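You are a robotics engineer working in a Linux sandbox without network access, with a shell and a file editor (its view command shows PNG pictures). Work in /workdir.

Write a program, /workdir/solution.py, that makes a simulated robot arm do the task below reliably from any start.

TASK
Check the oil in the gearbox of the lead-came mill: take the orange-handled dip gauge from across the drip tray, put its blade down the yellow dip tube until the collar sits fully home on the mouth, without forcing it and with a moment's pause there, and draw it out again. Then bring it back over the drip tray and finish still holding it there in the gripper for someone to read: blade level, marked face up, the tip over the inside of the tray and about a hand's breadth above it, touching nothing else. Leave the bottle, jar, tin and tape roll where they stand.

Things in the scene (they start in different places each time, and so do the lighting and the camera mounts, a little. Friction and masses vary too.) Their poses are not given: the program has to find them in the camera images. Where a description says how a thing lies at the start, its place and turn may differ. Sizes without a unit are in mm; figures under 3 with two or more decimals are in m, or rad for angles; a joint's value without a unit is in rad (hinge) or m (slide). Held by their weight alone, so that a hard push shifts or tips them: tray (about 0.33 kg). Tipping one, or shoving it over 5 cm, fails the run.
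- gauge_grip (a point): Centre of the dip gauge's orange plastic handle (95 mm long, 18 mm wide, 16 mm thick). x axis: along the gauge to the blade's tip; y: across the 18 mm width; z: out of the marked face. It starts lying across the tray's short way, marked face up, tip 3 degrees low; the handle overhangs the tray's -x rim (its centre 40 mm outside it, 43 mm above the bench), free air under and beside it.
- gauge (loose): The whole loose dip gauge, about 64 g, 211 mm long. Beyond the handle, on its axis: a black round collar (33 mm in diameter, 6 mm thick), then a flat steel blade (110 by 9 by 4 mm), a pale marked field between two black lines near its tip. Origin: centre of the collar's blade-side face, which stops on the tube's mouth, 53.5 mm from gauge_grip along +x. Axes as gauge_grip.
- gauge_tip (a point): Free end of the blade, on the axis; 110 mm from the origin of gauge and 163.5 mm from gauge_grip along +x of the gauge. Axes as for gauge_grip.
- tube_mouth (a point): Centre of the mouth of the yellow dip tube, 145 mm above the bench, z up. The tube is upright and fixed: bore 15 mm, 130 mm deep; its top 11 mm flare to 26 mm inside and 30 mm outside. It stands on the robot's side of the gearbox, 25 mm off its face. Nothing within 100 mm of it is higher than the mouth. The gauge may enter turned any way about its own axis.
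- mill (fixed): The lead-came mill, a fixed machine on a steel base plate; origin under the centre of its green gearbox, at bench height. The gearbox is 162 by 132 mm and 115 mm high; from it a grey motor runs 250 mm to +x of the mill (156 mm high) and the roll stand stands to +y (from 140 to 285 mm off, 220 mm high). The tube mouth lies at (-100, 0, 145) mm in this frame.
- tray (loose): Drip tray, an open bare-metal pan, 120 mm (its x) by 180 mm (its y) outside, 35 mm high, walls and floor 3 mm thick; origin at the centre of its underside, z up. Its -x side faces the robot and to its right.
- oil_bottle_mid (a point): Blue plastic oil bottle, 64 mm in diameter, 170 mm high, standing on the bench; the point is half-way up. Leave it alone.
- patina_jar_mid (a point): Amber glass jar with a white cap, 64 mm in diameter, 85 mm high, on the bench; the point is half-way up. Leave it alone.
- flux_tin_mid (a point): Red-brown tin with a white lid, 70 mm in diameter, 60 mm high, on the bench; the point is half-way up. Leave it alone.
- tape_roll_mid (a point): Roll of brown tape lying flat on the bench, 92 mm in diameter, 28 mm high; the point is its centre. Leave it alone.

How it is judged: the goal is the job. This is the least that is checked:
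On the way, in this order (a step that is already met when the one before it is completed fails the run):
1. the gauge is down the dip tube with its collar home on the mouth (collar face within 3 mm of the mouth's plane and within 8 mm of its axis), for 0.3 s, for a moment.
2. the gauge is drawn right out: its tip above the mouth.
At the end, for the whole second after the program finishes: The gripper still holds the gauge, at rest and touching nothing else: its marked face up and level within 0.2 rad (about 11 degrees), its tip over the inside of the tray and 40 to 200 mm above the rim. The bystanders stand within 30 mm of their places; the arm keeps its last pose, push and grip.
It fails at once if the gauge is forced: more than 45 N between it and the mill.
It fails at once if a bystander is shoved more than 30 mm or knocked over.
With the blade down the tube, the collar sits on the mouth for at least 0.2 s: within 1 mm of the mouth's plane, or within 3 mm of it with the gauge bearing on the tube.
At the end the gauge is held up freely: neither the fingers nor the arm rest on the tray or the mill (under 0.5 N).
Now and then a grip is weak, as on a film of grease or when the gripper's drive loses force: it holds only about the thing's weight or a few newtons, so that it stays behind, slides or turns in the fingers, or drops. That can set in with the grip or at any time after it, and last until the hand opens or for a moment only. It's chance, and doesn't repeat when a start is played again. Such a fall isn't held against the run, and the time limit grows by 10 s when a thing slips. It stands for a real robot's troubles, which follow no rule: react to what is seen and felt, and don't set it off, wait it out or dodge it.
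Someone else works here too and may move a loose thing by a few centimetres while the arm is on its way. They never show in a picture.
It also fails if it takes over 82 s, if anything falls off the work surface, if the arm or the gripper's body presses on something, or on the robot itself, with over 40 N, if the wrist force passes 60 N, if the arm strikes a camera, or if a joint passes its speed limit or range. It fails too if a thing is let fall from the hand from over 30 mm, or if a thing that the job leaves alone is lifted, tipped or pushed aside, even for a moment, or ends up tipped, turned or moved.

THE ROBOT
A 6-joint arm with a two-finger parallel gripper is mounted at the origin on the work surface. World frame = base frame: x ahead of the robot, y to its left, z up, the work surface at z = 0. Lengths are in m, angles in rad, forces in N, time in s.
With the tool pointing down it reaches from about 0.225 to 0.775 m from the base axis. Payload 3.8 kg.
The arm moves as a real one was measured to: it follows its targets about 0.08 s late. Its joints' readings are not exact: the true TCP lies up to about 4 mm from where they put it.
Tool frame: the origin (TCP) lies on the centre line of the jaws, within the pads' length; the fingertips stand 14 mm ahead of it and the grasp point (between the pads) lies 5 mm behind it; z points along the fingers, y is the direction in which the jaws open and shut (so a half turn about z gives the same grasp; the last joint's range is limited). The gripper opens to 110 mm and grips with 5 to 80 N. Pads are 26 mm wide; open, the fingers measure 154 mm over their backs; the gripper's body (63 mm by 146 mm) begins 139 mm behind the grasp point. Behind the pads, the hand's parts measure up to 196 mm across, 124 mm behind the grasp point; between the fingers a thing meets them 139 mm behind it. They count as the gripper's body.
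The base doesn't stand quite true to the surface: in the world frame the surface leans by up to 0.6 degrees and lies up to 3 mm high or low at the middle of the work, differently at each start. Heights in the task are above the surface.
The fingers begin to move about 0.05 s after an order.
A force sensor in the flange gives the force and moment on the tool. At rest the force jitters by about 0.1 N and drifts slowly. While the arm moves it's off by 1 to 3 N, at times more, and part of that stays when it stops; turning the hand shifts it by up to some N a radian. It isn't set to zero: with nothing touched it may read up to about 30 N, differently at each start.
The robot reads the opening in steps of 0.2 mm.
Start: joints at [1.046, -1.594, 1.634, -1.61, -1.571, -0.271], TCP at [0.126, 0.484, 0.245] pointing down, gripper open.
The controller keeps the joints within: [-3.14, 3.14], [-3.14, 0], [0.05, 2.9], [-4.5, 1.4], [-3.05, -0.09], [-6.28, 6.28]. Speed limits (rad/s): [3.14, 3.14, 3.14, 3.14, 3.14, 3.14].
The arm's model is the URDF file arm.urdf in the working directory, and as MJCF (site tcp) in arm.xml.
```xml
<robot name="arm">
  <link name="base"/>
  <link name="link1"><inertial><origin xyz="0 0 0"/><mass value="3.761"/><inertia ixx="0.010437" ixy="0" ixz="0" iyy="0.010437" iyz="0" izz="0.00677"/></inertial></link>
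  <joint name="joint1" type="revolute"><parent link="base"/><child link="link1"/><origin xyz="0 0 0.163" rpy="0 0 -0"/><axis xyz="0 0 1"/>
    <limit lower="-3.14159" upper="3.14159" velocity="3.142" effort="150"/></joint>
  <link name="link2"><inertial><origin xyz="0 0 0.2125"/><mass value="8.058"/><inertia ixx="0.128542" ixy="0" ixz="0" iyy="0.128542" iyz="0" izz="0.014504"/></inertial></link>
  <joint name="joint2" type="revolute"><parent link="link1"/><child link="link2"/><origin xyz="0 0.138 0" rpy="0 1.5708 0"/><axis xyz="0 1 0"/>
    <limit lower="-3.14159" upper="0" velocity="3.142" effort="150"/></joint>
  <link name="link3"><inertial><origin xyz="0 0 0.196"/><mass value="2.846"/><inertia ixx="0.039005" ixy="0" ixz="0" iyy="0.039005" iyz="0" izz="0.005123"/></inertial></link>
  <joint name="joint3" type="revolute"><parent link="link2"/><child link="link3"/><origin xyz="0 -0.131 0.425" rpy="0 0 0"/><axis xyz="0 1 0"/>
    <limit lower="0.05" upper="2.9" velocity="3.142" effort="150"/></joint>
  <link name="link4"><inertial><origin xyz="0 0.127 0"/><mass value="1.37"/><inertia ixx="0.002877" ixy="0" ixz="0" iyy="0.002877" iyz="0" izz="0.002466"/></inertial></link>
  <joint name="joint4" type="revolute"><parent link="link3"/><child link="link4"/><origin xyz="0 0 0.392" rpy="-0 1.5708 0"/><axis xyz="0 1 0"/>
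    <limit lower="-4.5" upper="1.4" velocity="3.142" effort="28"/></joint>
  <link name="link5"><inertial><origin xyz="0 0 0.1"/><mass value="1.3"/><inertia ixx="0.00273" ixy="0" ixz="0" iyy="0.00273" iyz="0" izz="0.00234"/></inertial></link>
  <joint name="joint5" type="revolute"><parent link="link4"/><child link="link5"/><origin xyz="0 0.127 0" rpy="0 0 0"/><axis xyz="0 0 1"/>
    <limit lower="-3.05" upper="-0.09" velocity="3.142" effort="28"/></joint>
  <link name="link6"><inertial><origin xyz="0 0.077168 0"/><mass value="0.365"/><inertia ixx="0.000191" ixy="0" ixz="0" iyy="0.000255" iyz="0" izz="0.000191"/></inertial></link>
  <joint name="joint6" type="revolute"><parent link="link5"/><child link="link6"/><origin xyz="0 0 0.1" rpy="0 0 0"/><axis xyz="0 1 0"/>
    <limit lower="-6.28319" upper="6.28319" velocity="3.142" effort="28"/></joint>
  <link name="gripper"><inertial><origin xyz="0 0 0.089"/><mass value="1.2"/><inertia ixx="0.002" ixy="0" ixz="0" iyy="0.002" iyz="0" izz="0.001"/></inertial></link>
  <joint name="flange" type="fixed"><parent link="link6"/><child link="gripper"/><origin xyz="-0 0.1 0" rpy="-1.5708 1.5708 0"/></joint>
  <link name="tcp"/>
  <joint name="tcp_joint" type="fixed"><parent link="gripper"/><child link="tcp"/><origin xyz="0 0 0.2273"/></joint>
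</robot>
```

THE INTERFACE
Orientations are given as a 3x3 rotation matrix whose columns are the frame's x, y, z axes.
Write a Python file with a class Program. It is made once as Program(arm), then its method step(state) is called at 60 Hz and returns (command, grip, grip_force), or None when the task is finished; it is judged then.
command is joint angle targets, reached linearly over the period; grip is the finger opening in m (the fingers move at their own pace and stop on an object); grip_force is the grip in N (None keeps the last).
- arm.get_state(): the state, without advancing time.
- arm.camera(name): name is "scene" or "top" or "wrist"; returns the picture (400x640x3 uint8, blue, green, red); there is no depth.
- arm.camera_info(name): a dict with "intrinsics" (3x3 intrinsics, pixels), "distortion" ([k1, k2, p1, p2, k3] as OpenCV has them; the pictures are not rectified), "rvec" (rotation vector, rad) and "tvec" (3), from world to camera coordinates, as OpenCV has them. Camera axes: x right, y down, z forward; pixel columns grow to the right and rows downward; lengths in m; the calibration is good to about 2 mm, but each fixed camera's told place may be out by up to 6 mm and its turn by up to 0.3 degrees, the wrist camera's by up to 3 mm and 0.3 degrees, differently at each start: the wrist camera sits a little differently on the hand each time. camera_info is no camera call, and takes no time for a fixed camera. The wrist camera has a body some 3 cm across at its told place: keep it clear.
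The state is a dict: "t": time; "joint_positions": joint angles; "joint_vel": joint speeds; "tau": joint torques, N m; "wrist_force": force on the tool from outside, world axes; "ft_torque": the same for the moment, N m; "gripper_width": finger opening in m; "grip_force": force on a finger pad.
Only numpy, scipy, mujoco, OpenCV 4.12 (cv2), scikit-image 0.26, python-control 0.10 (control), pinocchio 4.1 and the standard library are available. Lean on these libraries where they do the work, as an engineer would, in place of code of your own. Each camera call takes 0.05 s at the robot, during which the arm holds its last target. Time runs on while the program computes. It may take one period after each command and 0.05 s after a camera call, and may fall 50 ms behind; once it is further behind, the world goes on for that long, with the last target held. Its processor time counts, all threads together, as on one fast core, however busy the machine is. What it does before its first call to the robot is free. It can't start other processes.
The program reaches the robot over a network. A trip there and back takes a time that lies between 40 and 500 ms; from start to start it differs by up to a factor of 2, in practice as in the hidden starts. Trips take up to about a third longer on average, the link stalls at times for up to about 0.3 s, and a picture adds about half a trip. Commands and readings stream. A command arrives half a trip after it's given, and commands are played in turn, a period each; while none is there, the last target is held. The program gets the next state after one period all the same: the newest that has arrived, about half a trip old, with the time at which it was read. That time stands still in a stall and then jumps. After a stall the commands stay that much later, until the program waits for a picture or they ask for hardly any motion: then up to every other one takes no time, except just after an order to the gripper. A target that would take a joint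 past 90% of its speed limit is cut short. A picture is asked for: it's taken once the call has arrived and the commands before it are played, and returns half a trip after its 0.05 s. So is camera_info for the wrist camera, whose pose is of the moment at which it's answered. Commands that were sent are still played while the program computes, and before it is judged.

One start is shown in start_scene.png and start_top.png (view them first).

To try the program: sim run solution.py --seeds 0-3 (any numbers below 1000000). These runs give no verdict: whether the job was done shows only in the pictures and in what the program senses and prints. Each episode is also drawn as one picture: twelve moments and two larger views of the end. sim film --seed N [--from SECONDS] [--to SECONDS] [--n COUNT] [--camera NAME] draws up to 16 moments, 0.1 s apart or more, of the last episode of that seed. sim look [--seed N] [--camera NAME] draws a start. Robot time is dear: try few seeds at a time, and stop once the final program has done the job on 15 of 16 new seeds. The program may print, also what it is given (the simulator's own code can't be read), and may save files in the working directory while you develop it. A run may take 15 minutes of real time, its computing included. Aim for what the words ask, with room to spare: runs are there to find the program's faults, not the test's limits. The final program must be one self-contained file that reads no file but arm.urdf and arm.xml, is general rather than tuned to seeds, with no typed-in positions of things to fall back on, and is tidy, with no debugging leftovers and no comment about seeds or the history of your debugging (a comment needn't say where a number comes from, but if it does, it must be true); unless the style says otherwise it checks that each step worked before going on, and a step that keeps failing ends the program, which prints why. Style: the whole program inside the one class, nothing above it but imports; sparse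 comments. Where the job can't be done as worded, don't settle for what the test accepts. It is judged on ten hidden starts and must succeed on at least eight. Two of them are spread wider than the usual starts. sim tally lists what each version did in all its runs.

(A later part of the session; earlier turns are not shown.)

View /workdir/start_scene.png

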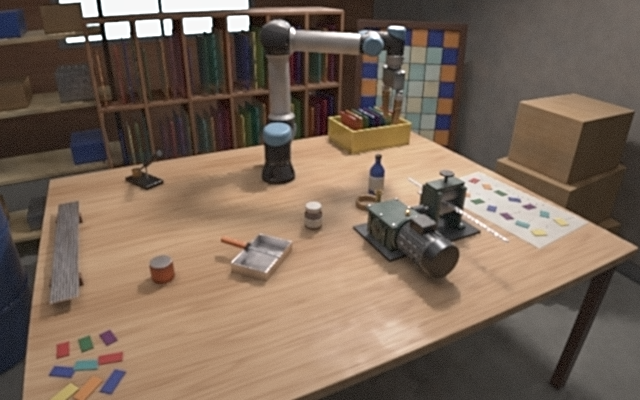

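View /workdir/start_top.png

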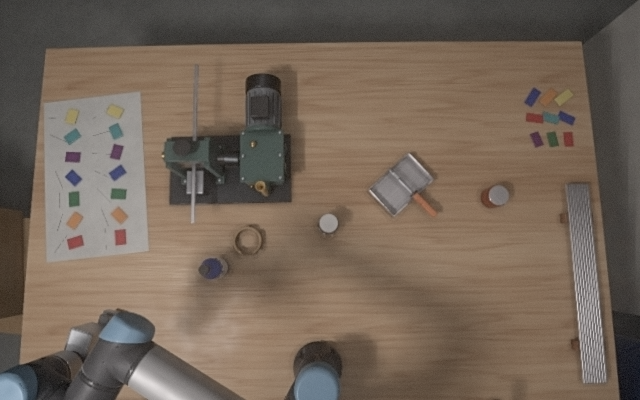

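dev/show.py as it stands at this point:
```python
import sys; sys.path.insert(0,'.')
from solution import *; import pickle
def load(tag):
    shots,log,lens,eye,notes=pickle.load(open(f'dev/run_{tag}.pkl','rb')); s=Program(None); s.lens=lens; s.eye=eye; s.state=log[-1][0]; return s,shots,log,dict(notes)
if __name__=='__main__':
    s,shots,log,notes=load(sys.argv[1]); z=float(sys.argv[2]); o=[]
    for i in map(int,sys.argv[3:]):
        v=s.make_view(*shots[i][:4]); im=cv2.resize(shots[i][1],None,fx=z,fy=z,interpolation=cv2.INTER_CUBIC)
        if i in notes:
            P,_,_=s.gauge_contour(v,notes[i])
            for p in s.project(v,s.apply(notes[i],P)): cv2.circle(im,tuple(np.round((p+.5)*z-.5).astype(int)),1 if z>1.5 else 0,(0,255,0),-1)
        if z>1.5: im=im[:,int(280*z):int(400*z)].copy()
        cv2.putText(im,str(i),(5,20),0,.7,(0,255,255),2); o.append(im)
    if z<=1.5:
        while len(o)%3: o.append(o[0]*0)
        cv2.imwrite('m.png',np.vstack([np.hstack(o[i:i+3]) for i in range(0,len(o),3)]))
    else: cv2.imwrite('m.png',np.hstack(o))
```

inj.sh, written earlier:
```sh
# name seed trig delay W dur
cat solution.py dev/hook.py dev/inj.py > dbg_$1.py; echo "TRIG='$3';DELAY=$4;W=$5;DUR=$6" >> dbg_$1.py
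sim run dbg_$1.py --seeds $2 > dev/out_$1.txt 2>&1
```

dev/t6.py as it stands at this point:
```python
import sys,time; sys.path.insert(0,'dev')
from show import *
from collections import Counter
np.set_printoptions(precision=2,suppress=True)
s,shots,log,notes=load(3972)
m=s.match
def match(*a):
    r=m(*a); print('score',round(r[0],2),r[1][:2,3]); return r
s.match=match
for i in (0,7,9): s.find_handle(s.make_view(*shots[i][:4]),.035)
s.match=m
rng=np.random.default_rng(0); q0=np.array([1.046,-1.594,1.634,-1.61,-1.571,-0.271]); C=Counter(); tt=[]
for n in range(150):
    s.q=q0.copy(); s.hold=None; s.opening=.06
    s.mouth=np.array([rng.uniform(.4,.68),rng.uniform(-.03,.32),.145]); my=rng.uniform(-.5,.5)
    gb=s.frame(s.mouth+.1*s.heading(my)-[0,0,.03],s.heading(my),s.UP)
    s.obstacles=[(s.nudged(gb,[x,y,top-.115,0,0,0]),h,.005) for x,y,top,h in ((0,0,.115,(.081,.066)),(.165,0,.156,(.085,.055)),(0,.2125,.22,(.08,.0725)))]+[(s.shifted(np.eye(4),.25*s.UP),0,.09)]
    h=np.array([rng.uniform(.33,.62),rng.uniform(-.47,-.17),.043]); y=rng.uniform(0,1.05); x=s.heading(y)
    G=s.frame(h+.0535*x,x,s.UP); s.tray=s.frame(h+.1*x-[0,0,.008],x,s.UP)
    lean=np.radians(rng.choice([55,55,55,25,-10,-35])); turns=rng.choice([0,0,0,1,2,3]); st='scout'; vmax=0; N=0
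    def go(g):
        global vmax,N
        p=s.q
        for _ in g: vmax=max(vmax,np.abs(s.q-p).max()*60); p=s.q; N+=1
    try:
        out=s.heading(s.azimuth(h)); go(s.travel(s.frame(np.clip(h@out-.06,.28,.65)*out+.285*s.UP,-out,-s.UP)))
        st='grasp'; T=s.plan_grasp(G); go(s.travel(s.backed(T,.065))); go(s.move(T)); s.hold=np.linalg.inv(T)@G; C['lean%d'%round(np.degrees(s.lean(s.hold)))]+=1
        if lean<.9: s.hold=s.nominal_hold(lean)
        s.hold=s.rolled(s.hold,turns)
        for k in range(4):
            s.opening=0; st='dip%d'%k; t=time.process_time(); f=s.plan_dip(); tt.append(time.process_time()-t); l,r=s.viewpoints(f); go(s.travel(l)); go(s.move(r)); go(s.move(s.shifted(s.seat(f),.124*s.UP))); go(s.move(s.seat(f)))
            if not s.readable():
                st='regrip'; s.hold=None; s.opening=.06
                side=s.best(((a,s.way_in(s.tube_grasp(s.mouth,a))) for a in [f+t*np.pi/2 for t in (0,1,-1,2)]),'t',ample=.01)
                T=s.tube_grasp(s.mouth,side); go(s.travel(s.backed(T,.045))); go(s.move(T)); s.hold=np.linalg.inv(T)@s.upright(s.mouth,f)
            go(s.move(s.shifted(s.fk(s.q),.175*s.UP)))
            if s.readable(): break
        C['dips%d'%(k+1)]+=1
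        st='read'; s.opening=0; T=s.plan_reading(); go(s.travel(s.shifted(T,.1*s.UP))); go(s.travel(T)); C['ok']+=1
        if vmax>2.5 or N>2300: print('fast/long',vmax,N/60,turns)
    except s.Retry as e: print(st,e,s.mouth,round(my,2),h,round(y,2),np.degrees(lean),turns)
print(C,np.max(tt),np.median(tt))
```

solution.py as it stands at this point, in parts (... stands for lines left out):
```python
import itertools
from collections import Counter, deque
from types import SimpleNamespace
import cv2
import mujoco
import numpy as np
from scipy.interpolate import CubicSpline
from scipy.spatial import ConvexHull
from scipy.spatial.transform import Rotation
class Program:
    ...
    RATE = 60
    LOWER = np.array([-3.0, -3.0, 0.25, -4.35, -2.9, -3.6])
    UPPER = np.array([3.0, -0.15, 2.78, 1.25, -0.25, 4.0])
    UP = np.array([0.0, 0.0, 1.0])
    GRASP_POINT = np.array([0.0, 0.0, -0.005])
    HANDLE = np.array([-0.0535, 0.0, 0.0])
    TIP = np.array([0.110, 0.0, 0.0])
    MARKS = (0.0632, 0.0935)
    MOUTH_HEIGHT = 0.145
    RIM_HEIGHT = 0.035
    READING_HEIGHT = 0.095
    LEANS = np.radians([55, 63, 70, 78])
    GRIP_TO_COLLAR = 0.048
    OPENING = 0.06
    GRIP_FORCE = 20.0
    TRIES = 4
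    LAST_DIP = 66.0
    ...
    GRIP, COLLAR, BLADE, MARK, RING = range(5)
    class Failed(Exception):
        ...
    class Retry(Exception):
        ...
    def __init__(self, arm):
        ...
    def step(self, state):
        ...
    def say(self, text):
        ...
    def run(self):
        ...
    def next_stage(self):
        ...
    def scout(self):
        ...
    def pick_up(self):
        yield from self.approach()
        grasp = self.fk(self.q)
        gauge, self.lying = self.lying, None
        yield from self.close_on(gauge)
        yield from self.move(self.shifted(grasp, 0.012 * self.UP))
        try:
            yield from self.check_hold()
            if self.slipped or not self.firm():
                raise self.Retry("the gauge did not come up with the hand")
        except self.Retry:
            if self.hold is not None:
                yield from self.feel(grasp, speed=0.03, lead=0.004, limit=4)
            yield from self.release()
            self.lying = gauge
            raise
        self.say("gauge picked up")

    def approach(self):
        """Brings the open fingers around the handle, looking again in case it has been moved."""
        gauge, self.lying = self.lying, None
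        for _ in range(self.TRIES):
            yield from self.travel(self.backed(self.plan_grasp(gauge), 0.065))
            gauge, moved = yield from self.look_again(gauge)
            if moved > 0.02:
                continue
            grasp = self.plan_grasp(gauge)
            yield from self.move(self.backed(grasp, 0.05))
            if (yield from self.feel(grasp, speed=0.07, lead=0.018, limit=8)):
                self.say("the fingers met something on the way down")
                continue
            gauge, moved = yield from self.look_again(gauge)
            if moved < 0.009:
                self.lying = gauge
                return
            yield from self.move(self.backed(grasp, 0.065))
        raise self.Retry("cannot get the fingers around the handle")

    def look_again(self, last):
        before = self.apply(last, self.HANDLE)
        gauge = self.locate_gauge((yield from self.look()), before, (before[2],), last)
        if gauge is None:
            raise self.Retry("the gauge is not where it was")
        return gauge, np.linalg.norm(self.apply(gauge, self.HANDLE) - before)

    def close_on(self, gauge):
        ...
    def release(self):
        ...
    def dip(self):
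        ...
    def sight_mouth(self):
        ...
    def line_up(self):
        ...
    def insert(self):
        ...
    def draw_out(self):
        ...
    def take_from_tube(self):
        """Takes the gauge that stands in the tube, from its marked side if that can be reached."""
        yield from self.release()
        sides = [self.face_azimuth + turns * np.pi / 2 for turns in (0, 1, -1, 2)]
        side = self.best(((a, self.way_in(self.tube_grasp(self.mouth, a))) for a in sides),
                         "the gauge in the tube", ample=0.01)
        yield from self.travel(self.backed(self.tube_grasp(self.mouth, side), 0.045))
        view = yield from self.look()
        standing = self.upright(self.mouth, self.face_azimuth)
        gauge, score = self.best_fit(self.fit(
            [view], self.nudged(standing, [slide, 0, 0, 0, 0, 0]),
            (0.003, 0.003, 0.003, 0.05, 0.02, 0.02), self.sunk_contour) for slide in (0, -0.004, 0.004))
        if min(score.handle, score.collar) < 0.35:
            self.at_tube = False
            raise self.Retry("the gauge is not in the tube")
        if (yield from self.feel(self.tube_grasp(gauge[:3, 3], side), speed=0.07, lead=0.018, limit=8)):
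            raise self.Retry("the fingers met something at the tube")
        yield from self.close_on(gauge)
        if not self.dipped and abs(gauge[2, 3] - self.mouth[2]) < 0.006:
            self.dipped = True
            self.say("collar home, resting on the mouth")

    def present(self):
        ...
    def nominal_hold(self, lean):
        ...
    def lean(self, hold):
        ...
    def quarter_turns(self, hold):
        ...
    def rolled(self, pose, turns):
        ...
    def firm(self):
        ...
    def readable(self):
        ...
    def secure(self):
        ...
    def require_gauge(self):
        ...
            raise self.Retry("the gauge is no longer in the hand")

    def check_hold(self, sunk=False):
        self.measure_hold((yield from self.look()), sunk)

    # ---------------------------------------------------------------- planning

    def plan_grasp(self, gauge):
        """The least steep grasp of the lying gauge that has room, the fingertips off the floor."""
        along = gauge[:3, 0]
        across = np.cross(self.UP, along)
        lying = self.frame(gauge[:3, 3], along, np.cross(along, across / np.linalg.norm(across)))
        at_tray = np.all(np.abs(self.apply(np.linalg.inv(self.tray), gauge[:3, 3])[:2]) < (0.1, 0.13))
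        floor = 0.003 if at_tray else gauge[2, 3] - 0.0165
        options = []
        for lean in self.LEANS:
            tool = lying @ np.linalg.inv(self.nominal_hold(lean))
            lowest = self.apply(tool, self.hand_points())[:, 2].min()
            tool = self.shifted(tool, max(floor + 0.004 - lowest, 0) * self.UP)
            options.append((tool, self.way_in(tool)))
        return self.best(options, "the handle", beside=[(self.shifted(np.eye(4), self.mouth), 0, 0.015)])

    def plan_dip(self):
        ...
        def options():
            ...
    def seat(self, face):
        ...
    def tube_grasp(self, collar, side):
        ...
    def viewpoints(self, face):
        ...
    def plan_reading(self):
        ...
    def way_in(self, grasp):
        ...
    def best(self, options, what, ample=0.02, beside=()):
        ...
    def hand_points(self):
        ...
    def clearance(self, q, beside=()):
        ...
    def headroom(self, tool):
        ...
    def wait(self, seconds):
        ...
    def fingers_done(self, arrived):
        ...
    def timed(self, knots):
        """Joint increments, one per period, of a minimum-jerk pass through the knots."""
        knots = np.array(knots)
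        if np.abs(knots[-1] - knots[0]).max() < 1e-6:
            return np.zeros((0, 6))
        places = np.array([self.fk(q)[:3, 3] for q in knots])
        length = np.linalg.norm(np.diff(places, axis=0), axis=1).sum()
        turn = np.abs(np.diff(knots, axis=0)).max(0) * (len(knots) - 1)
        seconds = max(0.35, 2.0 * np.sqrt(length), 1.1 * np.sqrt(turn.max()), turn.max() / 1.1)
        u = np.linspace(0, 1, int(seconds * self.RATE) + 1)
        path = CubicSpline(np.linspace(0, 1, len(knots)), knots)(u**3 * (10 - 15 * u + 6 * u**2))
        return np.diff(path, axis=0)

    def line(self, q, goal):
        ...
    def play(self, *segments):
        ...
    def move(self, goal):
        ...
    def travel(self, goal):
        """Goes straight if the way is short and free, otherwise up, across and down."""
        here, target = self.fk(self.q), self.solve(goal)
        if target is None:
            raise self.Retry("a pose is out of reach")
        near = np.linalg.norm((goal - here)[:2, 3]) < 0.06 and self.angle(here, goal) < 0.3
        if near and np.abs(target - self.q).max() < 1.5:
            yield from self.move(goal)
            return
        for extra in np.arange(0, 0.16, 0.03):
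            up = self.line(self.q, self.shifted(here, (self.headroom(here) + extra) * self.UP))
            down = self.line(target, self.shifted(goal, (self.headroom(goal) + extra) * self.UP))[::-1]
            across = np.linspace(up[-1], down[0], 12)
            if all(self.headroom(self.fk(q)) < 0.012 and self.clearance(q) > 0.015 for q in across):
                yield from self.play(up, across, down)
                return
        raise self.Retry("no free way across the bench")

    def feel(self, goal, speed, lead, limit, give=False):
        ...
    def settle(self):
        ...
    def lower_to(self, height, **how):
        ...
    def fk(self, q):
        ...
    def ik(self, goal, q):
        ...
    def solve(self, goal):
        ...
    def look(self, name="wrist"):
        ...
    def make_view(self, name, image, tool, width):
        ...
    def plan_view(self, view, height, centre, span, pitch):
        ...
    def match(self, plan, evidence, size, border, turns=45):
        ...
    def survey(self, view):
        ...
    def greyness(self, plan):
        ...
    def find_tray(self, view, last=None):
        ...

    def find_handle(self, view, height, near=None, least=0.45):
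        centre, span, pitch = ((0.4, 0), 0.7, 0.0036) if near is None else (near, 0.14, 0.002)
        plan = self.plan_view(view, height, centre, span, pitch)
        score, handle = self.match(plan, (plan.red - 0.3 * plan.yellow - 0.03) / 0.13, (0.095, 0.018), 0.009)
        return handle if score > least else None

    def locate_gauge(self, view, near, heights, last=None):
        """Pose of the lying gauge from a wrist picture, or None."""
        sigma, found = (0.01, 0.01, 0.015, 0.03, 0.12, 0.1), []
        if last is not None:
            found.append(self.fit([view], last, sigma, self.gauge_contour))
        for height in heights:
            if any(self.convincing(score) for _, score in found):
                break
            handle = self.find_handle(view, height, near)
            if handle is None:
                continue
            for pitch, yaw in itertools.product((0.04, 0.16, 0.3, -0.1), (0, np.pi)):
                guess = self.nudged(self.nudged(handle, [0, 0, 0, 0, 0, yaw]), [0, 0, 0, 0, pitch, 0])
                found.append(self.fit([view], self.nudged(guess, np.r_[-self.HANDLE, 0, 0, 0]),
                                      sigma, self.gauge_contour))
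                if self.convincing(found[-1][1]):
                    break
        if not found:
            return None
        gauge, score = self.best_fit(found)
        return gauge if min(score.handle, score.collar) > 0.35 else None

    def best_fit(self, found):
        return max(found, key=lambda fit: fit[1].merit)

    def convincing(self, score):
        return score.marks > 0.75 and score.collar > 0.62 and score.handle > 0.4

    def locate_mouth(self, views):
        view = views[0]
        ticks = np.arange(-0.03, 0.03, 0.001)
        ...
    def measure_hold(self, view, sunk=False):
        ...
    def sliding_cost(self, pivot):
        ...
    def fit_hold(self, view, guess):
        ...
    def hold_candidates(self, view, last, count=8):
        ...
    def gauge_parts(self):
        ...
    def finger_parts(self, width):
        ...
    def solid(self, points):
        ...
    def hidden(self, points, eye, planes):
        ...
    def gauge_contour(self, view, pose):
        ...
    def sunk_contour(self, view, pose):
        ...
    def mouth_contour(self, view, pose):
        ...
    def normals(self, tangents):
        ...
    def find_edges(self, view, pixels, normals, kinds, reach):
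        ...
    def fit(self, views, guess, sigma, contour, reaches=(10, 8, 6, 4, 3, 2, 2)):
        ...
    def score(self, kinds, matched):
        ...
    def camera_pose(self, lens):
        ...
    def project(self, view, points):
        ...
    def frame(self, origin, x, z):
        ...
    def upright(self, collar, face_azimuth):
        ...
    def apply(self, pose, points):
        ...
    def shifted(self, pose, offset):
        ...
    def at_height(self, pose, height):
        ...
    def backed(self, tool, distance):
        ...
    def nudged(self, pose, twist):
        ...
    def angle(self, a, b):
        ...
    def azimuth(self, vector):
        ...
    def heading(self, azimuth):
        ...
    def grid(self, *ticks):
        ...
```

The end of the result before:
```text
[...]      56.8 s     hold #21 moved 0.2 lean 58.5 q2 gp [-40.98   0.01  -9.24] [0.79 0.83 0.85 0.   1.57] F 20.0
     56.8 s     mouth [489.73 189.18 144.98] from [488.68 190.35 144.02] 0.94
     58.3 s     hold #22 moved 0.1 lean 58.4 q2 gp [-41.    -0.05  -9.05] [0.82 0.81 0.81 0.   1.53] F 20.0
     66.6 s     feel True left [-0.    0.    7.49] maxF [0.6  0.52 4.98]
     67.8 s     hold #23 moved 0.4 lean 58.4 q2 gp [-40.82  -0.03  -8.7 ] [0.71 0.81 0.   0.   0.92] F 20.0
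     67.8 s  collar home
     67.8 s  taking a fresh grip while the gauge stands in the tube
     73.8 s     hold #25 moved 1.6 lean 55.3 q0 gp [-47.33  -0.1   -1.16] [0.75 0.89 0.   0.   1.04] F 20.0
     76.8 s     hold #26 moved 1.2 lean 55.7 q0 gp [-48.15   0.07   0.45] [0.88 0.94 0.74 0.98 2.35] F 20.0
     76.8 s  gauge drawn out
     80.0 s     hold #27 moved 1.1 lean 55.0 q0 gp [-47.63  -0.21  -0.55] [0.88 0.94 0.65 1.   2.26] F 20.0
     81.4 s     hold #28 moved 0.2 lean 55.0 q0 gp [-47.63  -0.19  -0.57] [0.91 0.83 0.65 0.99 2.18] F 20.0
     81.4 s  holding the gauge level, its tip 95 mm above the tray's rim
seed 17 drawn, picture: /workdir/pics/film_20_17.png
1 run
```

```bash
cd /workdir; python dev/show.py 21373 1 12 13 14 15 16 17; cp m.png m2.png; python dev/show.py 3803 1 7 8 9 13 14 16
```

View /workdir/m.png

View /workdir/m2.png

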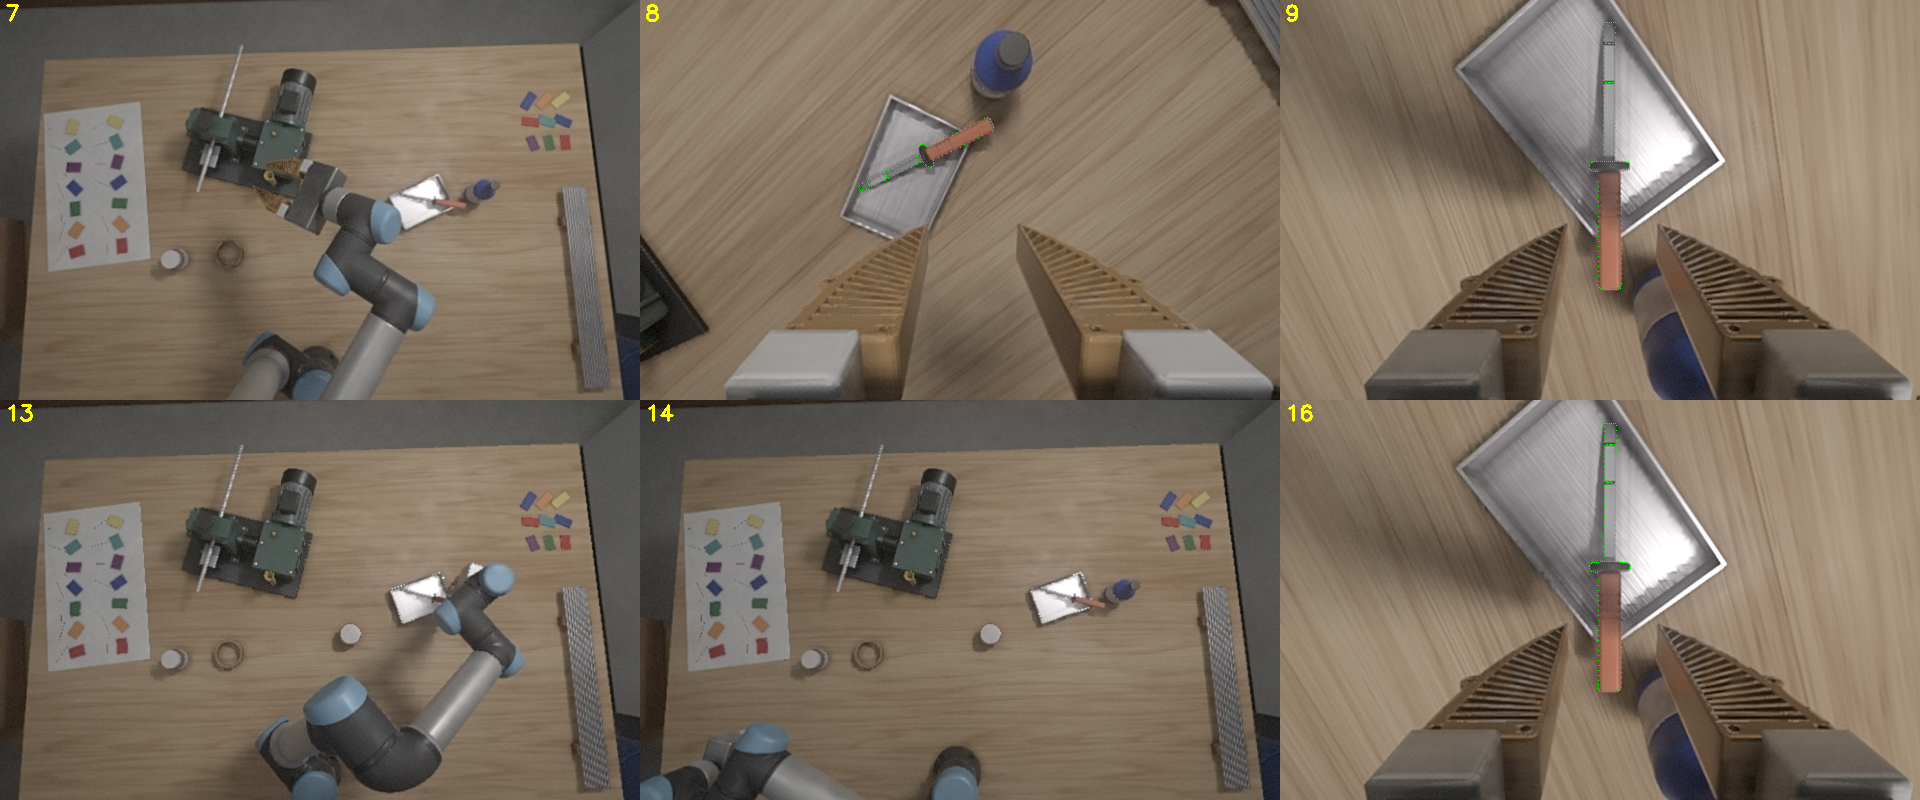

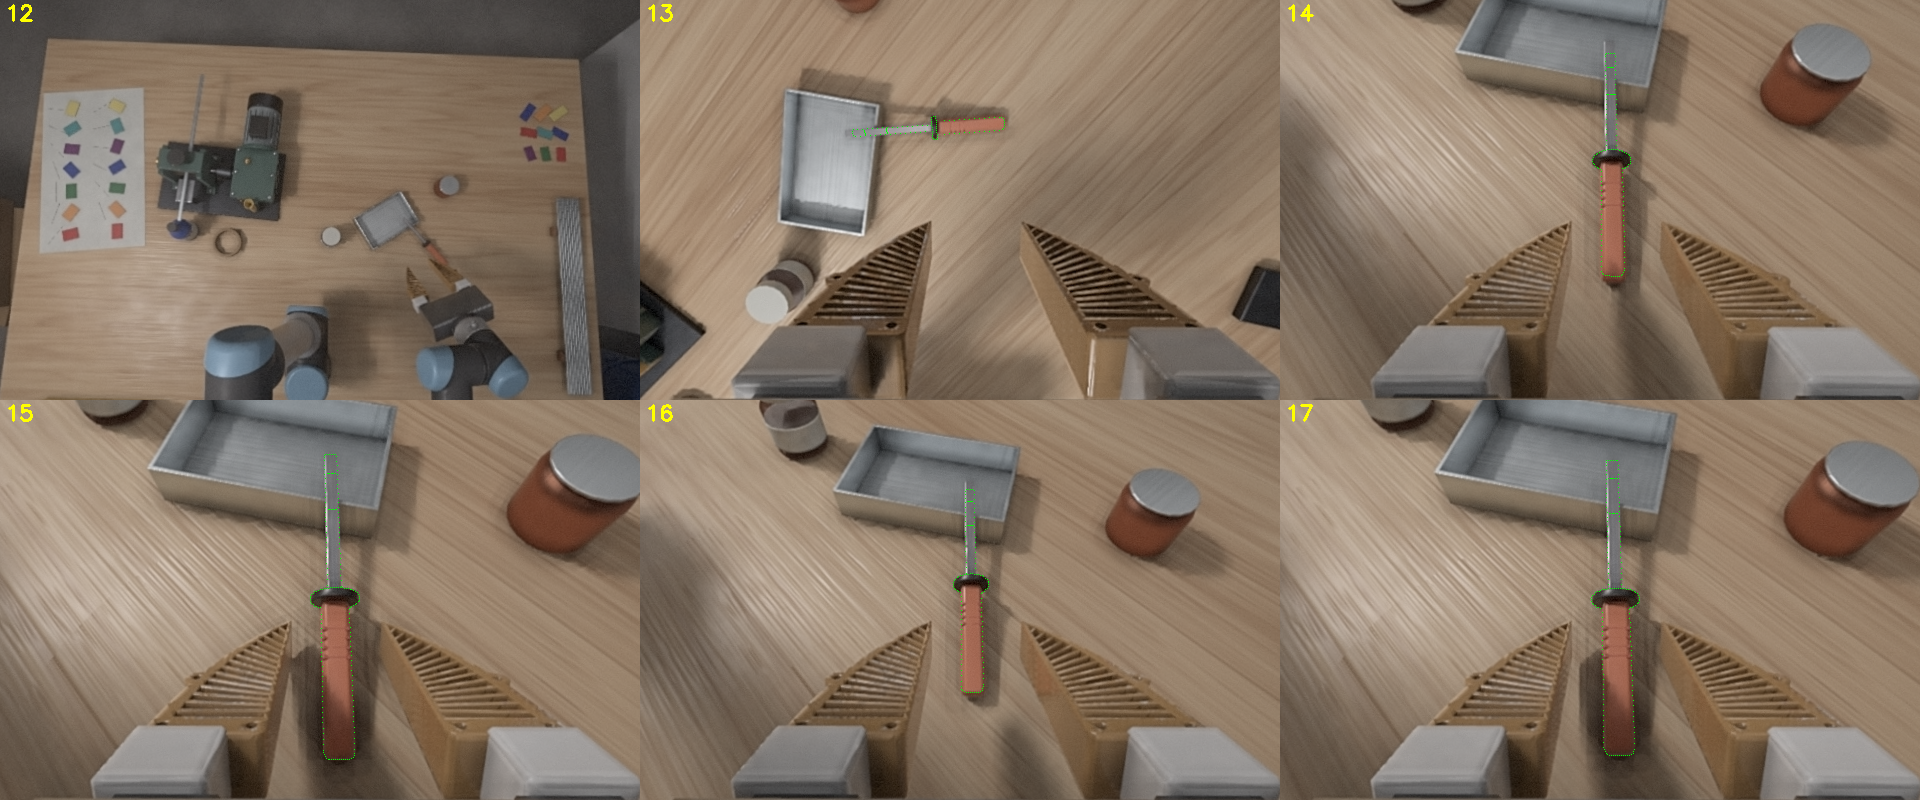

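```bash
cd /workdir; python - <<'E'
s=open('solution.py').read()
def rep(a,b):
    global s
    assert s.count(a)==1,(a,s.count(a)); s=s.replace(a,b)
def between(a,b,new):
    global s
    i=s.index(a); j=s.index(b,i); s=s[:i]+new+s[j:]
between("        gauge, self.lying = self.lying, None\n        for _","    def look_again(",'''        gauge, self.lying, setback = self.lying, None, 0.0
        for _ in range(self.TRIES):
            yield from self.travel(self.backed(self.plan_grasp(gauge, setback), 0.065))
            gauge, moved = yield from self.look_again(gauge)
            if moved > 0.02:
                continue
            grasp = self.plan_grasp(gauge, setback)
            yield from self.move(self.backed(grasp, 0.05))
            if (yield from self.feel(grasp, speed=0.06, lead=0.012, limit=7)):
                # A fingertip is on something, such as the tray's rim: grip shallower or further back.
                short = np.linalg.norm((grasp - self.fk(self.q))[:3, 3])
                self.say(f"the fingers met something {short * 1000:.0f} mm early")
                yield from self.move(self.shifted(self.fk(self.q), 0.003 * self.UP))
                if short > 0.011:
                    setback = min(setback + 0.018, 0.036)
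                    continue
            gauge, moved = yield from self.look_again(gauge)
            if moved < 0.009:
                self.lying = gauge
                return
            yield from self.move(self.backed(grasp, 0.065))
        raise self.Retry("cannot get the fingers around the handle")

''')
rep("def plan_grasp(self, gauge):","def plan_grasp(self, gauge, setback):")
rep("lying = self.frame(gauge[:3, 3], along,","lying = self.frame(gauge[:3, 3] - setback * along, along,")
rep("side), speed=0.07, lead=0.018, limit=8)","side), speed=0.06, lead=0.012, limit=7)")
between("        for extra in np.arange(0, 0.16, 0.03):","    def feel(",'''        up = self.line(self.q, self.shifted(here, self.headroom(here) * self.UP))
        down = self.line(target, self.shifted(goal, self.headroom(goal) * self.UP))[::-1]
        level = np.linspace(up[-1], down[0], 13)
        for arch in np.arange(0, 0.2, 0.03):
            lifts = arch * np.sin(np.linspace(0, np.pi, len(level)))
            across = [self.ik(self.shifted(self.fk(q), lift * self.UP), q) for q, lift in zip(level, lifts)]
            if all(q is not None and self.headroom(self.fk(q)) < 0.012 and self.clearance(q) > 0.01 for q in across):
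                yield from self.play(up, across, down)
                return
        raise self.Retry("no free way across the bench")

''')
rep("if np.abs(knots[-1] - knots[0]).max() < 1e-6:","if np.ptp(knots, axis=0).max() < 1e-6:")
between("    def locate_gauge(","    def best_fit(",'''    def locate_gauge(self, view, near, heights, last=None):
        """Pose of the lying gauge from a wrist picture, or None."""
        found = []

        def guesses():
            if last is not None:
                yield last
            for height in heights:
                handle = self.find_handle(view, height, near)
                if handle is not None:
                    for pitch, yaw in itertools.product((0.04, 0.2, -0.12), (0, np.pi)):
                        turned = self.nudged(self.nudged(handle, [0, 0, 0, 0, 0, yaw]), [0, 0, 0, 0, pitch, 0])
                        yield self.nudged(turned, np.r_[-self.HANDLE, 0, 0, 0])
            # Distance and pitch show least in a picture, so try more of them around the best fit.
            for pitch, further in itertools.product((0, 0.07, -0.07) if found else (), (0.03, -0.03, 0)):
                pose = self.nudged(self.best_fit(found)[0], [0, 0, 0, 0, pitch, 0])
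                yield self.shifted(pose, further * (pose - view.pose)[:3, 3])

        for guess in guesses():
            found.append(self.fit([view], guess, (0.01, 0.01, 0.015, 0.03, 0.12, 0.1), self.gauge_contour))
            if self.convincing(found[-1][1]):
                break
        gauge, score = self.best_fit(found) if found else (None, None)
        return gauge if found and min(score.handle, score.collar) > 0.35 else None

''')
open('solution.py','w').write(s)
E
sed -i 's/plan_grasp(G)/plan_grasp(G,0)/' dev/t6.py;  OMP_NUM_THREADS=1 python dev/t6.py | tail -n +4
cat > dev/t7.py <<'E'
import sys,time; sys.path.insert(0,'dev')
from show import *
np.set_printoptions(precision=2,suppress=True)
for tag,ii in ((21373,(13,14,15,16,17)),(3972,(10,11,12,13,14)),(3803,(8,9)),(8406,(1,2))):
    s,shots,log,notes=load(tag); last=None; near=s.apply(notes[ii[0]],s.HANDLE)
    for i in ii:
        v=s.make_view(*shots[i][:4]); t=time.process_time()
        last=s.locate_gauge(v,near,(0.04,0.02,0.08,0.135) if last is None else (near[2],),last); near=s.apply(last,s.HANDLE)
        print(tag,i,near*1e3,np.degrees(np.arcsin(last[2,0])).round(1),np.array(list(vars(s.fit([v],last,[1e-5]*6,s.gauge_contour,(2,))[1]).values())),round(time.process_time()-t,2))
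E
OMP_NUM_THREADS=1 python dev/t7.py
```

```text
grasp no free way to reach the handle [0.6  0.16 0.14] 0.44 [ 0.57 -0.47  0.04] 0.9 25.0 0
dip0 no free way to reach the tube [0.68 0.24 0.14] -0.01 [ 0.45 -0.21  0.04] 0.09 -10.0 2
Counter({'lean55': 149, 'ok': 148, 'dips1': 144, 'dips2': 4}) 0.3882810570000004 0.016908720000000876
21373 13 [ 361.85 -411.42   -4.84] 1.1 [0.69 0.73 0.6  0.   0.   0.82] 0.69
21373 14 [ 363.99 -408.07   14.51] 10.0 [0.65 0.86 0.58 0.   0.   0.89] 0.32
21373 15 [ 363.06 -408.65   15.65] 10.8 [0.85 0.84 0.65 0.   0.   1.14] 0.39
21373 16 [ 366.63 -405.03   10.89] 6.7 [0.68 0.9  0.59 0.   0.   0.97] 0.3
21373 17 [ 362.95 -408.69   15.91] 10.8 [0.85 0.82 0.62 0.   0.   1.09] 0.34
3972 10 [556.65  80.    18.13] 9.2 [0.66 0.79 0.69 0.43 0.   1.36] 0.67
3972 11 [556.15  84.51  10.55] 0.1 [0.73 0.82 0.72 0.44 0.   1.5 ] 0.32
3972 12 [555.27  82.    17.35] -0.8 [0.67 0.84 0.73 0.5  0.   1.54] 0.36
3972 13 [555.91  83.72  11.98] 0.2 [0.64 0.87 0.78 0.2  0.   1.29] 0.26
3972 14 [555.31  81.87  17.69] -0.9 [0.64 0.83 0.72 0.49 0.   1.48] 0.33
3803 8 [ 516.38 -439.79   32.58] -11.3 [0.82 0.82 0.51 0.96 0.   1.92] 0.05
3803 9 [ 516.04 -439.56   35.44] -12.3 [0.82 0.72 0.64 0.99 0.   1.98] 0.02
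8406 1 [ 521.13 -298.41   35.99] 0.1 [0.77 0.83 0.4  0.99 0.   1.79] 0.06
8406 2 [ 524.19 -299.37   43.92] -2.7 [0.81 0.89 0.54 0.91 0.   1.94] 0.03
```

```bash
cd /workdir; sh inj.sh a 15 'picked up' 0.9 0.05 50; sh inj.sh b 18 'picked up' 2.3 0.05 50; grep -hv 'feel False' dev/out_[ab].txt; cat solution.py | sed -n 1,330p
```

```text
seed 15: ran (52.54 s, 3.24 s of it while the program computed)
  peaks (forces smoothed over 0.04 s; joint_speed as a share of its limit): {'wrist_N': 8.04, 'joint_speed': 0.65}
  printed:
    tag 3803
      3.0 s     gauge #1 [ 420.07 -350.63   30.06] pitch -0.6 [0.71 0.9  0.42 0.98 1.81]
      5.4 s     gauge #2 [ 419.28 -350.22   38.99] pitch -2.6 [0.81 0.93 0.39 1.   1.93]
      7.8 s     gauge #3 [ 419.28 -350.52   39.75] pitch -2.8 [0.8  0.95 0.37 0.99 1.91]
      8.7 s     hold #4 moved 0.2 lean 54.8 q0 gp [-47.73  -0.98  -1.07] [0.73 0.94 0.36 0.99 1.82] F 20.0
      9.5 s     hold #5 moved 1.4 lean 54.3 q0 gp [-47.74  -0.36  -1.03] [0.86 0.95 0.4  0.97 1.98] F 20.0
      9.5 s  gauge picked up
     13.6 s  dip: the gauge is no longer in the hand
     16.4 s     gauge #8 [ 514.97 -447.24   33.05] pitch -11.8 [0.84 0.86 0.53 0.95 1.99]
     19.1 s     gauge #9 [ 514.35 -447.25   36.75] pitch -12.7 [0.84 0.81 0.59 0.94 1.98]
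     21.5 s     gauge #10 [ 514.13 -446.27   36.75] pitch -12.6 [0.84 0.79 0.53 0.97 1.93]
     22.4 s     hold #11 moved 16.5 lean 77.7 q0 gp [-64.67  -0.36  -5.6 ] [0.87 0.74 0.57 0.5  1.47] F 20.0
     23.7 s     hold #12 moved 2.5 lean 77.0 q0 gp [-64.59   0.37  -5.46] [0.87 0.83 0.5  0.49 1.49] F 20.0
     23.7 s  gauge picked up
     28.1 s     hold #13 moved 1.6 lean 77.3 q0 gp [-64.7    0.21  -5.99] [0.79 0.84 0.46 0.5  1.39] F 20.0
     29.5 s     hold #14 moved 0.4 lean 77.2 q0 gp [-64.73   0.26  -6.03] [0.86 0.86 0.57 0.48 1.57] F 20.0
     29.5 s     mouth [598.81 129.79 142.25] from [603.42 132.93 145.  ] 0.87
     31.3 s     hold #15 moved 0.4 lean 77.4 q0 gp [-64.72   0.33  -5.89] [0.84 0.86 0.52 0.5  1.52] F 20.0
     38.0 s     feel True left [-0.    0.    6.55] maxF [0.47 0.77 5.32]
     39.1 s     hold #16 moved 0.5 lean 77.3 q0 gp [-64.73   0.55  -6.4 ] [0.81 0.82 0.   0.   1.03] F 20.0
     39.1 s  collar home
     39.1 s  taking a fresh grip while the gauge stands in the tube
     43.7 s     hold #18 moved 0.5 lean 54.6 q0 gp [-48.18   0.26  -0.57] [0.87 0.84 0.   0.   1.11] F 20.0
     46.5 s     hold #19 moved 1.3 lean 54.3 q0 gp [-48.15   0.07  -0.25] [0.89 0.92 0.74 0.99 2.34] F 20.0
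     46.5 s  gauge drawn out
     50.0 s     hold #20 moved 2.5 lean 53.9 q0 gp [-48.54   0.18   1.04] [0.85 0.95 0.55 1.   2.15] F 20.0
     51.0 s     hold #21 moved 0.2 lean 53.9 q0 gp [-48.53   0.16   1.05] [0.87 0.84 0.4  0.99 1.89] F 20.0
     51.0 s  holding the gauge level, its tip 95 mm above the tray's rim
seed 15 drawn, picture: /workdir/pics/film_21_15.png
1 run
seed 18: ran (54.39 s, 4.16 s of it while the program computed)
  peaks (forces smoothed over 0.04 s; joint_speed as a share of its limit): {'wrist_N': 8.88, 'joint_speed': 0.66}
  printed:
    tag 9072
      3.3 s     gauge #1 [ 519.61 -305.56   23.81] pitch 3.1 [0.55 0.67 0.28 0.98 1.28]
      5.6 s     gauge #2 [ 521.31 -308.64   45.82] pitch -2.3 [0.8  0.89 0.42 0.96 1.87]
      6.5 s     gauge #3 [ 521.56 -308.26   44.53] pitch -2.1 [0.7  0.93 0.42 0.98 1.83]
      8.8 s     gauge #4 [ 521.33 -308.74   45.69] pitch -2.3 [0.73 0.92 0.44 1.   1.89]
      9.7 s     hold #5 moved 2.5 lean 55.0 q0 gp [-47.97   2.28  -0.44] [0.7  0.92 0.41 1.   1.82] F 20.0
     10.5 s     hold #6 moved 1.4 lean 54.4 q0 gp [-47.92  -0.06  -0.54] [0.87 0.91 0.46 0.96 2.  ] F 20.0
     10.5 s  gauge picked up
     14.4 s  dip: the gauge is no longer in the hand
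     17.2 s  scout: the gauge is not to be seen, moving the arm out of the picture
     19.7 s     gauge #10 [481.96  69.73  22.16] pitch -7.9 [0.82 0.69 0.86 0.   1.16]
     22.5 s     gauge #11 [482.39  71.66  24.9 ] pitch -7.0 [0.8  0.77 0.84 0.   1.22]
     25.0 s     gauge #12 [482.24  71.67  24.93] pitch -6.9 [0.71 0.7  0.82 0.   1.03]
     26.2 s     hold #13 moved 0.1 lean 70.0 q2 gp [-48.34  -0.44  -3.03] [0.62 0.68 0.82 0.   1.22] F 20.0
     27.4 s     hold #14 moved 2.4 lean 69.5 q2 gp [-48.57  -0.13  -4.05] [0.55 0.76 0.8  0.   1.2 ] F 20.0
     27.4 s  gauge picked up
     30.4 s     hold #15 moved 1.5 lean 70.6 q2 gp [-48.85   0.32  -5.65] [0.86 0.83 0.84 0.   1.63] F 20.0
     31.9 s     hold #16 moved 0.4 lean 70.7 q2 gp [-48.83  -0.24  -5.61] [0.83 0.81 0.77 0.   1.51] F 20.0
     31.9 s     mouth [582.8   81.45 147.9 ] from [581.63  72.86 145.  ] 0.79
     33.6 s     hold #17 moved 0.5 lean 70.5 q2 gp [-48.82  -0.22  -5.69] [0.81 0.81 0.85 0.   1.57] F 20.0
     40.2 s     feel True left [-0.    0.    6.85] maxF [0.68 0.59 4.87]
     41.4 s     hold #18 moved 0.4 lean 70.5 q2 gp [-48.77   0.05  -6.04] [0.65 0.79 0.   0.   0.85] F 20.0
     41.4 s  collar home
     41.4 s  taking a fresh grip while the gauge stands in the tube
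     46.8 s     hold #20 moved 0.3 lean 55.5 q0 gp [-48.21  -0.26   0.33] [0.66 0.82 0.   0.   0.89] F 20.0
     49.5 s     hold #21 moved 1.8 lean 55.0 q0 gp [-48.17  -0.24   0.25] [0.84 0.92 0.68 0.99 2.23] F 20.0
     49.5 s  gauge drawn out
     51.8 s     hold #22 moved 2.0 lean 54.7 q0 gp [-48.61  -0.12   1.37] [0.92 0.94 0.5  0.99 2.15] F 20.0
     52.9 s     hold #23 moved 0.1 lean 54.7 q0 gp [-48.67  -0.13   1.46] [0.84 0.76 0.38 0.99 1.78] F 20.0
     52.9 s  holding the gauge level, its tip 95 mm above the tray's rim
seed 18 drawn, picture: /workdir/pics/film_22_18.png
1 run
import itertools
from collections import Counter, deque
from types import SimpleNamespace

import cv2
import mujoco
import numpy as np
from scipy.interpolate import CubicSpline
from scipy.spatial import ConvexHull
from scipy.spatial.transform import Rotation


class Program:
    """Dips the oil gauge and holds it over the drip tray to be read.

    Poses are 4x4 matrices. `hold` is the gauge's pose in the tool frame; `lean` is
    the angle from the fingers' direction to the blade's. The job is a generator
    that yields once per control period.
    """

    RATE = 60
    LOWER = np.array([-3.0, -3.0, 0.25, -4.35, -2.9, -3.6])
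    UPPER = np.array([3.0, -0.15, 2.78, 1.25, -0.25, 4.0])
    UP = np.array([0.0, 0.0, 1.0])
    GRASP_POINT = np.array([0.0, 0.0, -0.005])
    HANDLE = np.array([-0.0535, 0.0, 0.0])
    TIP = np.array([0.110, 0.0, 0.0])
    MARKS = (0.0632, 0.0935)
    MOUTH_HEIGHT = 0.145
    RIM_HEIGHT = 0.035
    READING_HEIGHT = 0.095
    LEANS = np.radians([55, 63, 70, 78])
    GRIP_TO_COLLAR = 0.048
    OPENING = 0.06
    GRIP_FORCE = 20.0
    TRIES = 4
    LAST_DIP = 66.0
    # Kinds of contour point; the first three index self.parts.
    GRIP, COLLAR, BLADE, MARK, RING = range(5)

    class Failed(Exception):
        """The job cannot go on."""

    class Retry(Exception):
        """A step did not work and may be tried again."""

    def __init__(self, arm):
        cv2.setNumThreads(1)
        self.arm = arm
        self.model = mujoco.MjModel.from_xml_path("arm.xml")
        self.data = mujoco.MjData(self.model)
        self.parts = self.gauge_parts()
        self.forces = deque(maxlen=8)
        self.opening = self.OPENING
        self.q = self.state = self.hold = self.lying = None
        self.dipped = self.at_tube = self.slipped = False
        self.job = self.run()

    def step(self, state):
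        self.state = state
        self.forces.append(np.array(state["wrist_force"]))
        if self.q is None:
            self.q = np.array(state["joint_positions"])
        try:
            next(self.job)
        except StopIteration:
            return None
        except self.Failed as why:
            self.say(f"giving up: {why}")
            return None
        return self.q, self.opening, self.GRIP_FORCE

    def say(self, text):
        print(f"{self.state['t']:5.1f} s  {text}")

    # ---------------------------------------------------------------- the job

    def run(self):
        self.lens = {name: self.arm.camera_info(name) for name in ("top", "wrist")}
        self.home = self.fk(self.q)
        self.eye = np.linalg.inv(self.home) @ self.camera_pose(self.lens["wrist"])
        self.overview = yield from self.look("top")
        self.survey(self.overview)
        attempts = Counter()
        while True:
            stage = self.next_stage()
            attempts[stage] += 1
            if attempts[stage] > self.TRIES + 1:
                raise self.Failed(f"'{stage.__name__}' has not worked in {attempts[stage] - 1} tries")
            try:
                if (yield from stage()):
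                    return
            except self.Retry as why:
                self.say(f"{stage.__name__}: {why}")

    def next_stage(self):
        if self.hold is None:
            if self.at_tube:
                return self.take_from_tube
            return self.scout if self.lying is None else self.pick_up
        if self.at_tube:
            return self.draw_out
        # A poor hold is renewed with the gauge standing in the tube, time permitting.
        fit_to_show = self.readable() and (self.secure() or self.state["t"] > self.LAST_DIP)
        return self.present if self.dipped and fit_to_show else self.dip

    def scout(self):
        """Finds the lying gauge from above, then closely with the wrist camera."""
        yield from self.release()
        view, self.overview = self.overview or (yield from self.look("top")), None
        # While the arm may be hiding the handle, only a clear likeness is worth following.
        parked = np.allclose(view.tool, self.home, atol=0.01)
        spot = self.find_handle(view, self.RIM_HEIGHT, least=0.4 if parked else 0.6)
        if spot is not None:
            out = self.heading(self.azimuth(spot[:3, 3]))
            reach = np.clip(spot[:3, 3] @ out - 0.06, 0.28, 0.65)
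            yield from self.travel(self.frame(reach * out + 0.285 * self.UP, -out, -self.UP))
            self.lying = self.locate_gauge((yield from self.look()), spot[:3, 3], (0.04, 0.02, 0.08, 0.135))
        if self.lying is None:
            yield from self.travel(self.home)
            raise self.Retry("the gauge is not to be seen, moving the arm out of the picture")

    def pick_up(self):
        yield from self.approach()
        grasp = self.fk(self.q)
        gauge, self.lying = self.lying, None
        yield from self.close_on(gauge)
        yield from self.move(self.shifted(grasp, 0.012 * self.UP))
        try:
            yield from self.check_hold()
            if self.slipped or not self.firm():
                raise self.Retry("the gauge did not come up with the hand")
        except self.Retry:
            if self.hold is not None:
                yield from self.feel(grasp, speed=0.03, lead=0.004, limit=4)
            yield from self.release()
            self.lying = gauge
            raise
        self.say("gauge picked up")

    def approach(self):
        """Brings the open fingers around the handle, looking again in case it has been moved."""
        gauge, self.lying, setback = self.lying, None, 0.0
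        for _ in range(self.TRIES):
            yield from self.travel(self.backed(self.plan_grasp(gauge, setback), 0.065))
            gauge, moved = yield from self.look_again(gauge)
            if moved > 0.02:
                continue
            grasp = self.plan_grasp(gauge, setback)
            yield from self.move(self.backed(grasp, 0.05))
            if (yield from self.feel(grasp, speed=0.06, lead=0.012, limit=7)):
                # A fingertip is on something, such as the tray's rim: grip shallower or further back.
                short = np.linalg.norm((grasp - self.fk(self.q))[:3, 3])
                self.say(f"the fingers met something {short * 1000:.0f} mm early")
                yield from self.move(self.shifted(self.fk(self.q), 0.003 * self.UP))
                if short > 0.011:
                    setback = min(setback + 0.018, 0.036)
                    continue
            gauge, moved = yield from self.look_again(gauge)
            if moved < 0.009:
                self.lying = gauge
                return
            yield from self.move(self.backed(grasp, 0.065))
        raise self.Retry("cannot get the fingers around the handle")

    def look_again(self, last):
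        before = self.apply(last, self.HANDLE)
        gauge = self.locate_gauge((yield from self.look()), before, (before[2],), last)
        if gauge is None:
            raise self.Retry("the gauge is not where it was")
        return gauge, np.linalg.norm(self.apply(gauge, self.HANDLE) - before)

    def close_on(self, gauge):
        """Grips the gauge where it is and measures how it sits in the fingers."""
        for _ in range(self.TRIES):
            self.opening = 0.0
            yield from self.fingers_done(lambda width: width < 0.024)
            if self.firm():
                break
            self.say("no firm grip, opening again")
            yield from self.release()
        else:
            raise self.Retry("cannot get a firm grip")
        # The pads centre and align the handle.
        hold = np.linalg.inv(self.fk(self.q)) @ gauge
        self.hold = self.rolled(self.nominal_hold(self.lean(hold)), self.quarter_turns(hold))
        self.hold[:3, 3] = hold[:3, 3] * [1, 0, 1]
        try:
            yield from self.check_hold(sunk=self.at_tube)
        except self.Retry:
            yield from self.release()
            raise
        # The handle is known to be midway between the pads, which corrects the camera's place.
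        self.eye[1, 3] -= self.hold[1, 3]
        self.hold[1, 3], self.slipped = 0, False

    def release(self):
        self.hold, self.opening = None, self.OPENING
        if self.state["gripper_width"] < self.OPENING - 0.005:
            yield from self.fingers_done(lambda width: width > self.OPENING - 0.005)

    def dip(self):
        yield from self.sight_mouth()
        self.at_tube = True
        yield from self.line_up()
        yield from self.insert()
        if self.slipped or not (self.dipped and self.readable() and self.secure()):
            self.say("taking a fresh grip while the gauge stands in the tube")
            yield from self.release()

    def sight_mouth(self):
        """Measures the mouth from either side, the hand turned much as for the dip, so that errors cancel."""
        for _ in range(self.TRIES):
            self.face_azimuth, planned = self.plan_dip(), self.hold
            left, right = self.viewpoints(self.face_azimuth)
            yield from self.travel(left)
            views = [(yield from self.look())]
            self.measure_hold(views[0])
            if self.angle(planned, self.hold) < 0.15:
                rise = self.mouth[2] + 0.03 - self.apply(left @ self.hold, self.TIP)[2]
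                if rise > 0.01:
                    left, right = (self.shifted(pose, rise * self.UP) for pose in (left, right))
                    yield from self.move(left)
                yield from self.move(right)
                views.append((yield from self.look()))
                self.measure_hold(views[1])
                self.mouth = self.locate_mouth(views)
                return
        raise self.Retry("the gauge keeps turning in the fingers")

    def line_up(self):
        for _ in range(self.TRIES):
            yield from self.move(self.shifted(self.seat(self.face_azimuth), (self.TIP[0] + 0.014) * self.UP))
            yield from self.check_hold()
            blade = self.apply(self.fk(self.q) @ self.hold, [self.TIP, np.zeros(3)])
            if np.linalg.norm((blade - self.mouth)[:, :2], axis=1).max() < 0.0025:
                return
        raise self.Retry("the blade does not stay over the mouth")

    def insert(self):
        """Lowers the collar onto the mouth, pauses there and checks that it is home."""
        home = self.seat(self.face_azimuth)[2, 3]
        end_on = self.lean(self.hold) < np.radians(20)
        doubt = 0.016 if end_on else 0.007
        if (yield from self.lower_to(home + 0.09, speed=0.025, lead=0.004, limit=7, give=True)):
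            raise self.Retry("the blade caught on the mouth")
        if (yield from self.lower_to(home + doubt, speed=0.05, lead=0.009, limit=7, give=True)):
            yield from self.move(self.shifted(self.fk(self.q), 0.002 * self.UP))
        touched = yield from self.lower_to(home - doubt, speed=0.008, lead=0.001, limit=4, give=True)
        yield from self.wait(0.7)
        yield from self.check_hold(sunk=True)
        gap = (self.fk(self.q) @ self.hold)[:3, 3] - self.mouth
        if touched and abs(gap[2]) < 0.004 and np.hypot(*gap[:2]) < 0.008 and not end_on:
            self.dipped = True
            self.say("collar home")
        elif gap[2] > doubt:
            raise self.Retry(f"the collar stops {gap[2] * 1000:.0f} mm short of the mouth")

    def draw_out(self):
        """Lifts far enough to clear the mouth even if the handle slides through the fingers."""
        tool = self.fk(self.q)
        rise = self.mouth[2] + 0.065 - self.apply(tool @ self.hold, self.TIP)[2]
        goal = self.shifted(tool, max(rise, 0.005) * self.UP)
        if (yield from self.feel(goal, speed=0.1, lead=0.03, limit=15, give=True)):
            raise self.Retry("the blade sticks in the tube")
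        yield from self.check_hold()
        if self.apply(self.fk(self.q) @ self.hold, self.TIP)[2] < self.mouth[2] + 0.01:
            raise self.Retry("the tip is not yet clear of the mouth")
        self.at_tube = False
        self.say("gauge drawn out")

    def take_from_tube(self):
        """Takes the gauge that stands in the tube, from its marked side if that can be reached."""
        yield from self.release()
        sides = [self.face_azimuth + turns * np.pi / 2 for turns in (0, 1, -1, 2)]
        side = self.best(((a, self.way_in(self.tube_grasp(self.mouth, a))) for a in sides),
                         "the gauge in the tube", ample=0.01)
        yield from self.travel(self.backed(self.tube_grasp(self.mouth, side), 0.045))
        view = yield from self.look()
        standing = self.upright(self.mouth, self.face_azimuth)
        gauge, score = self.best_fit(self.fit(
            [view], self.nudged(standing, [slide, 0, 0, 0, 0, 0]),
            (0.003, 0.003, 0.003, 0.05, 0.02, 0.02), self.sunk_contour) for slide in (0, -0.004, 0.004))
        if min(score.handle, score.collar) < 0.35:
            self.at_tube = False
            raise self.Retry("the gauge is not in the tube")
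        if (yield from self.feel(self.tube_grasp(gauge[:3, 3], side), speed=0.06, lead=0.012, limit=7)):
            raise self.Retry("the fingers met something at the tube")
        yield from self.close_on(gauge)
        if not self.dipped and abs(gauge[2, 3] - self.mouth[2]) < 0.006:
            self.dipped = True
            self.say("collar home, resting on the mouth")

    def present(self):
        yield from self.travel(self.shifted(self.plan_reading(), 0.1 * self.UP))
        for _ in range(self.TRIES):
            view, before = (yield from self.look()), self.hold
            self.measure_hold(view)
            if self.next_stage() != self.present:
                raise self.Retry("the grip gave way")
            self.tray = self.find_tray(view, self.tray)
            gauge = self.fk(self.q) @ self.hold
            x, y, z = self.apply(np.linalg.inv(self.tray) @ gauge, self.TIP)
            steady = self.angle(before, self.hold) < 0.03 and gauge[2, 2] > np.cos(0.05)
            if steady and np.hypot(x, y) < 0.02 and abs(z - self.READING_HEIGHT) < 0.015:
                self.say(f"holding the gauge level, its tip {z * 1000:.0f} mm above the tray's rim")
                return True
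            yield from self.travel(self.plan_reading())
        raise self.Retry("the gauge does not stay level over the tray")

    # ---------------------------------------------------------------- the hold

    def nominal_hold(self, lean):
        along = np.array([-np.sin(lean), 0, np.cos(lean)])
        face = np.array([-np.cos(lean), 0, -np.sin(lean)])
        return self.frame(self.GRASP_POINT + self.GRIP_TO_COLLAR * along, along, face)

    def lean(self, hold):
        return np.arctan2(-hold[0, 0], hold[2, 0])

    def quarter_turns(self, hold):
        """How far the marked face is rolled away from the wrist camera."""
        face = self.nominal_hold(self.lean(hold))[:3, :3].T @ hold[:3, 2]
        return int(np.round(np.arctan2(-face[1], face[2]) / (np.pi / 2))) % 4

    def rolled(self, pose, turns):
        return self.nudged(pose, [0, 0, 0, turns * np.pi / 2, 0, 0])

    def firm(self):
        return self.state["gripper_width"] > 0.01 and self.state["grip_force"] > 0.6 * self.GRIP_FORCE
```

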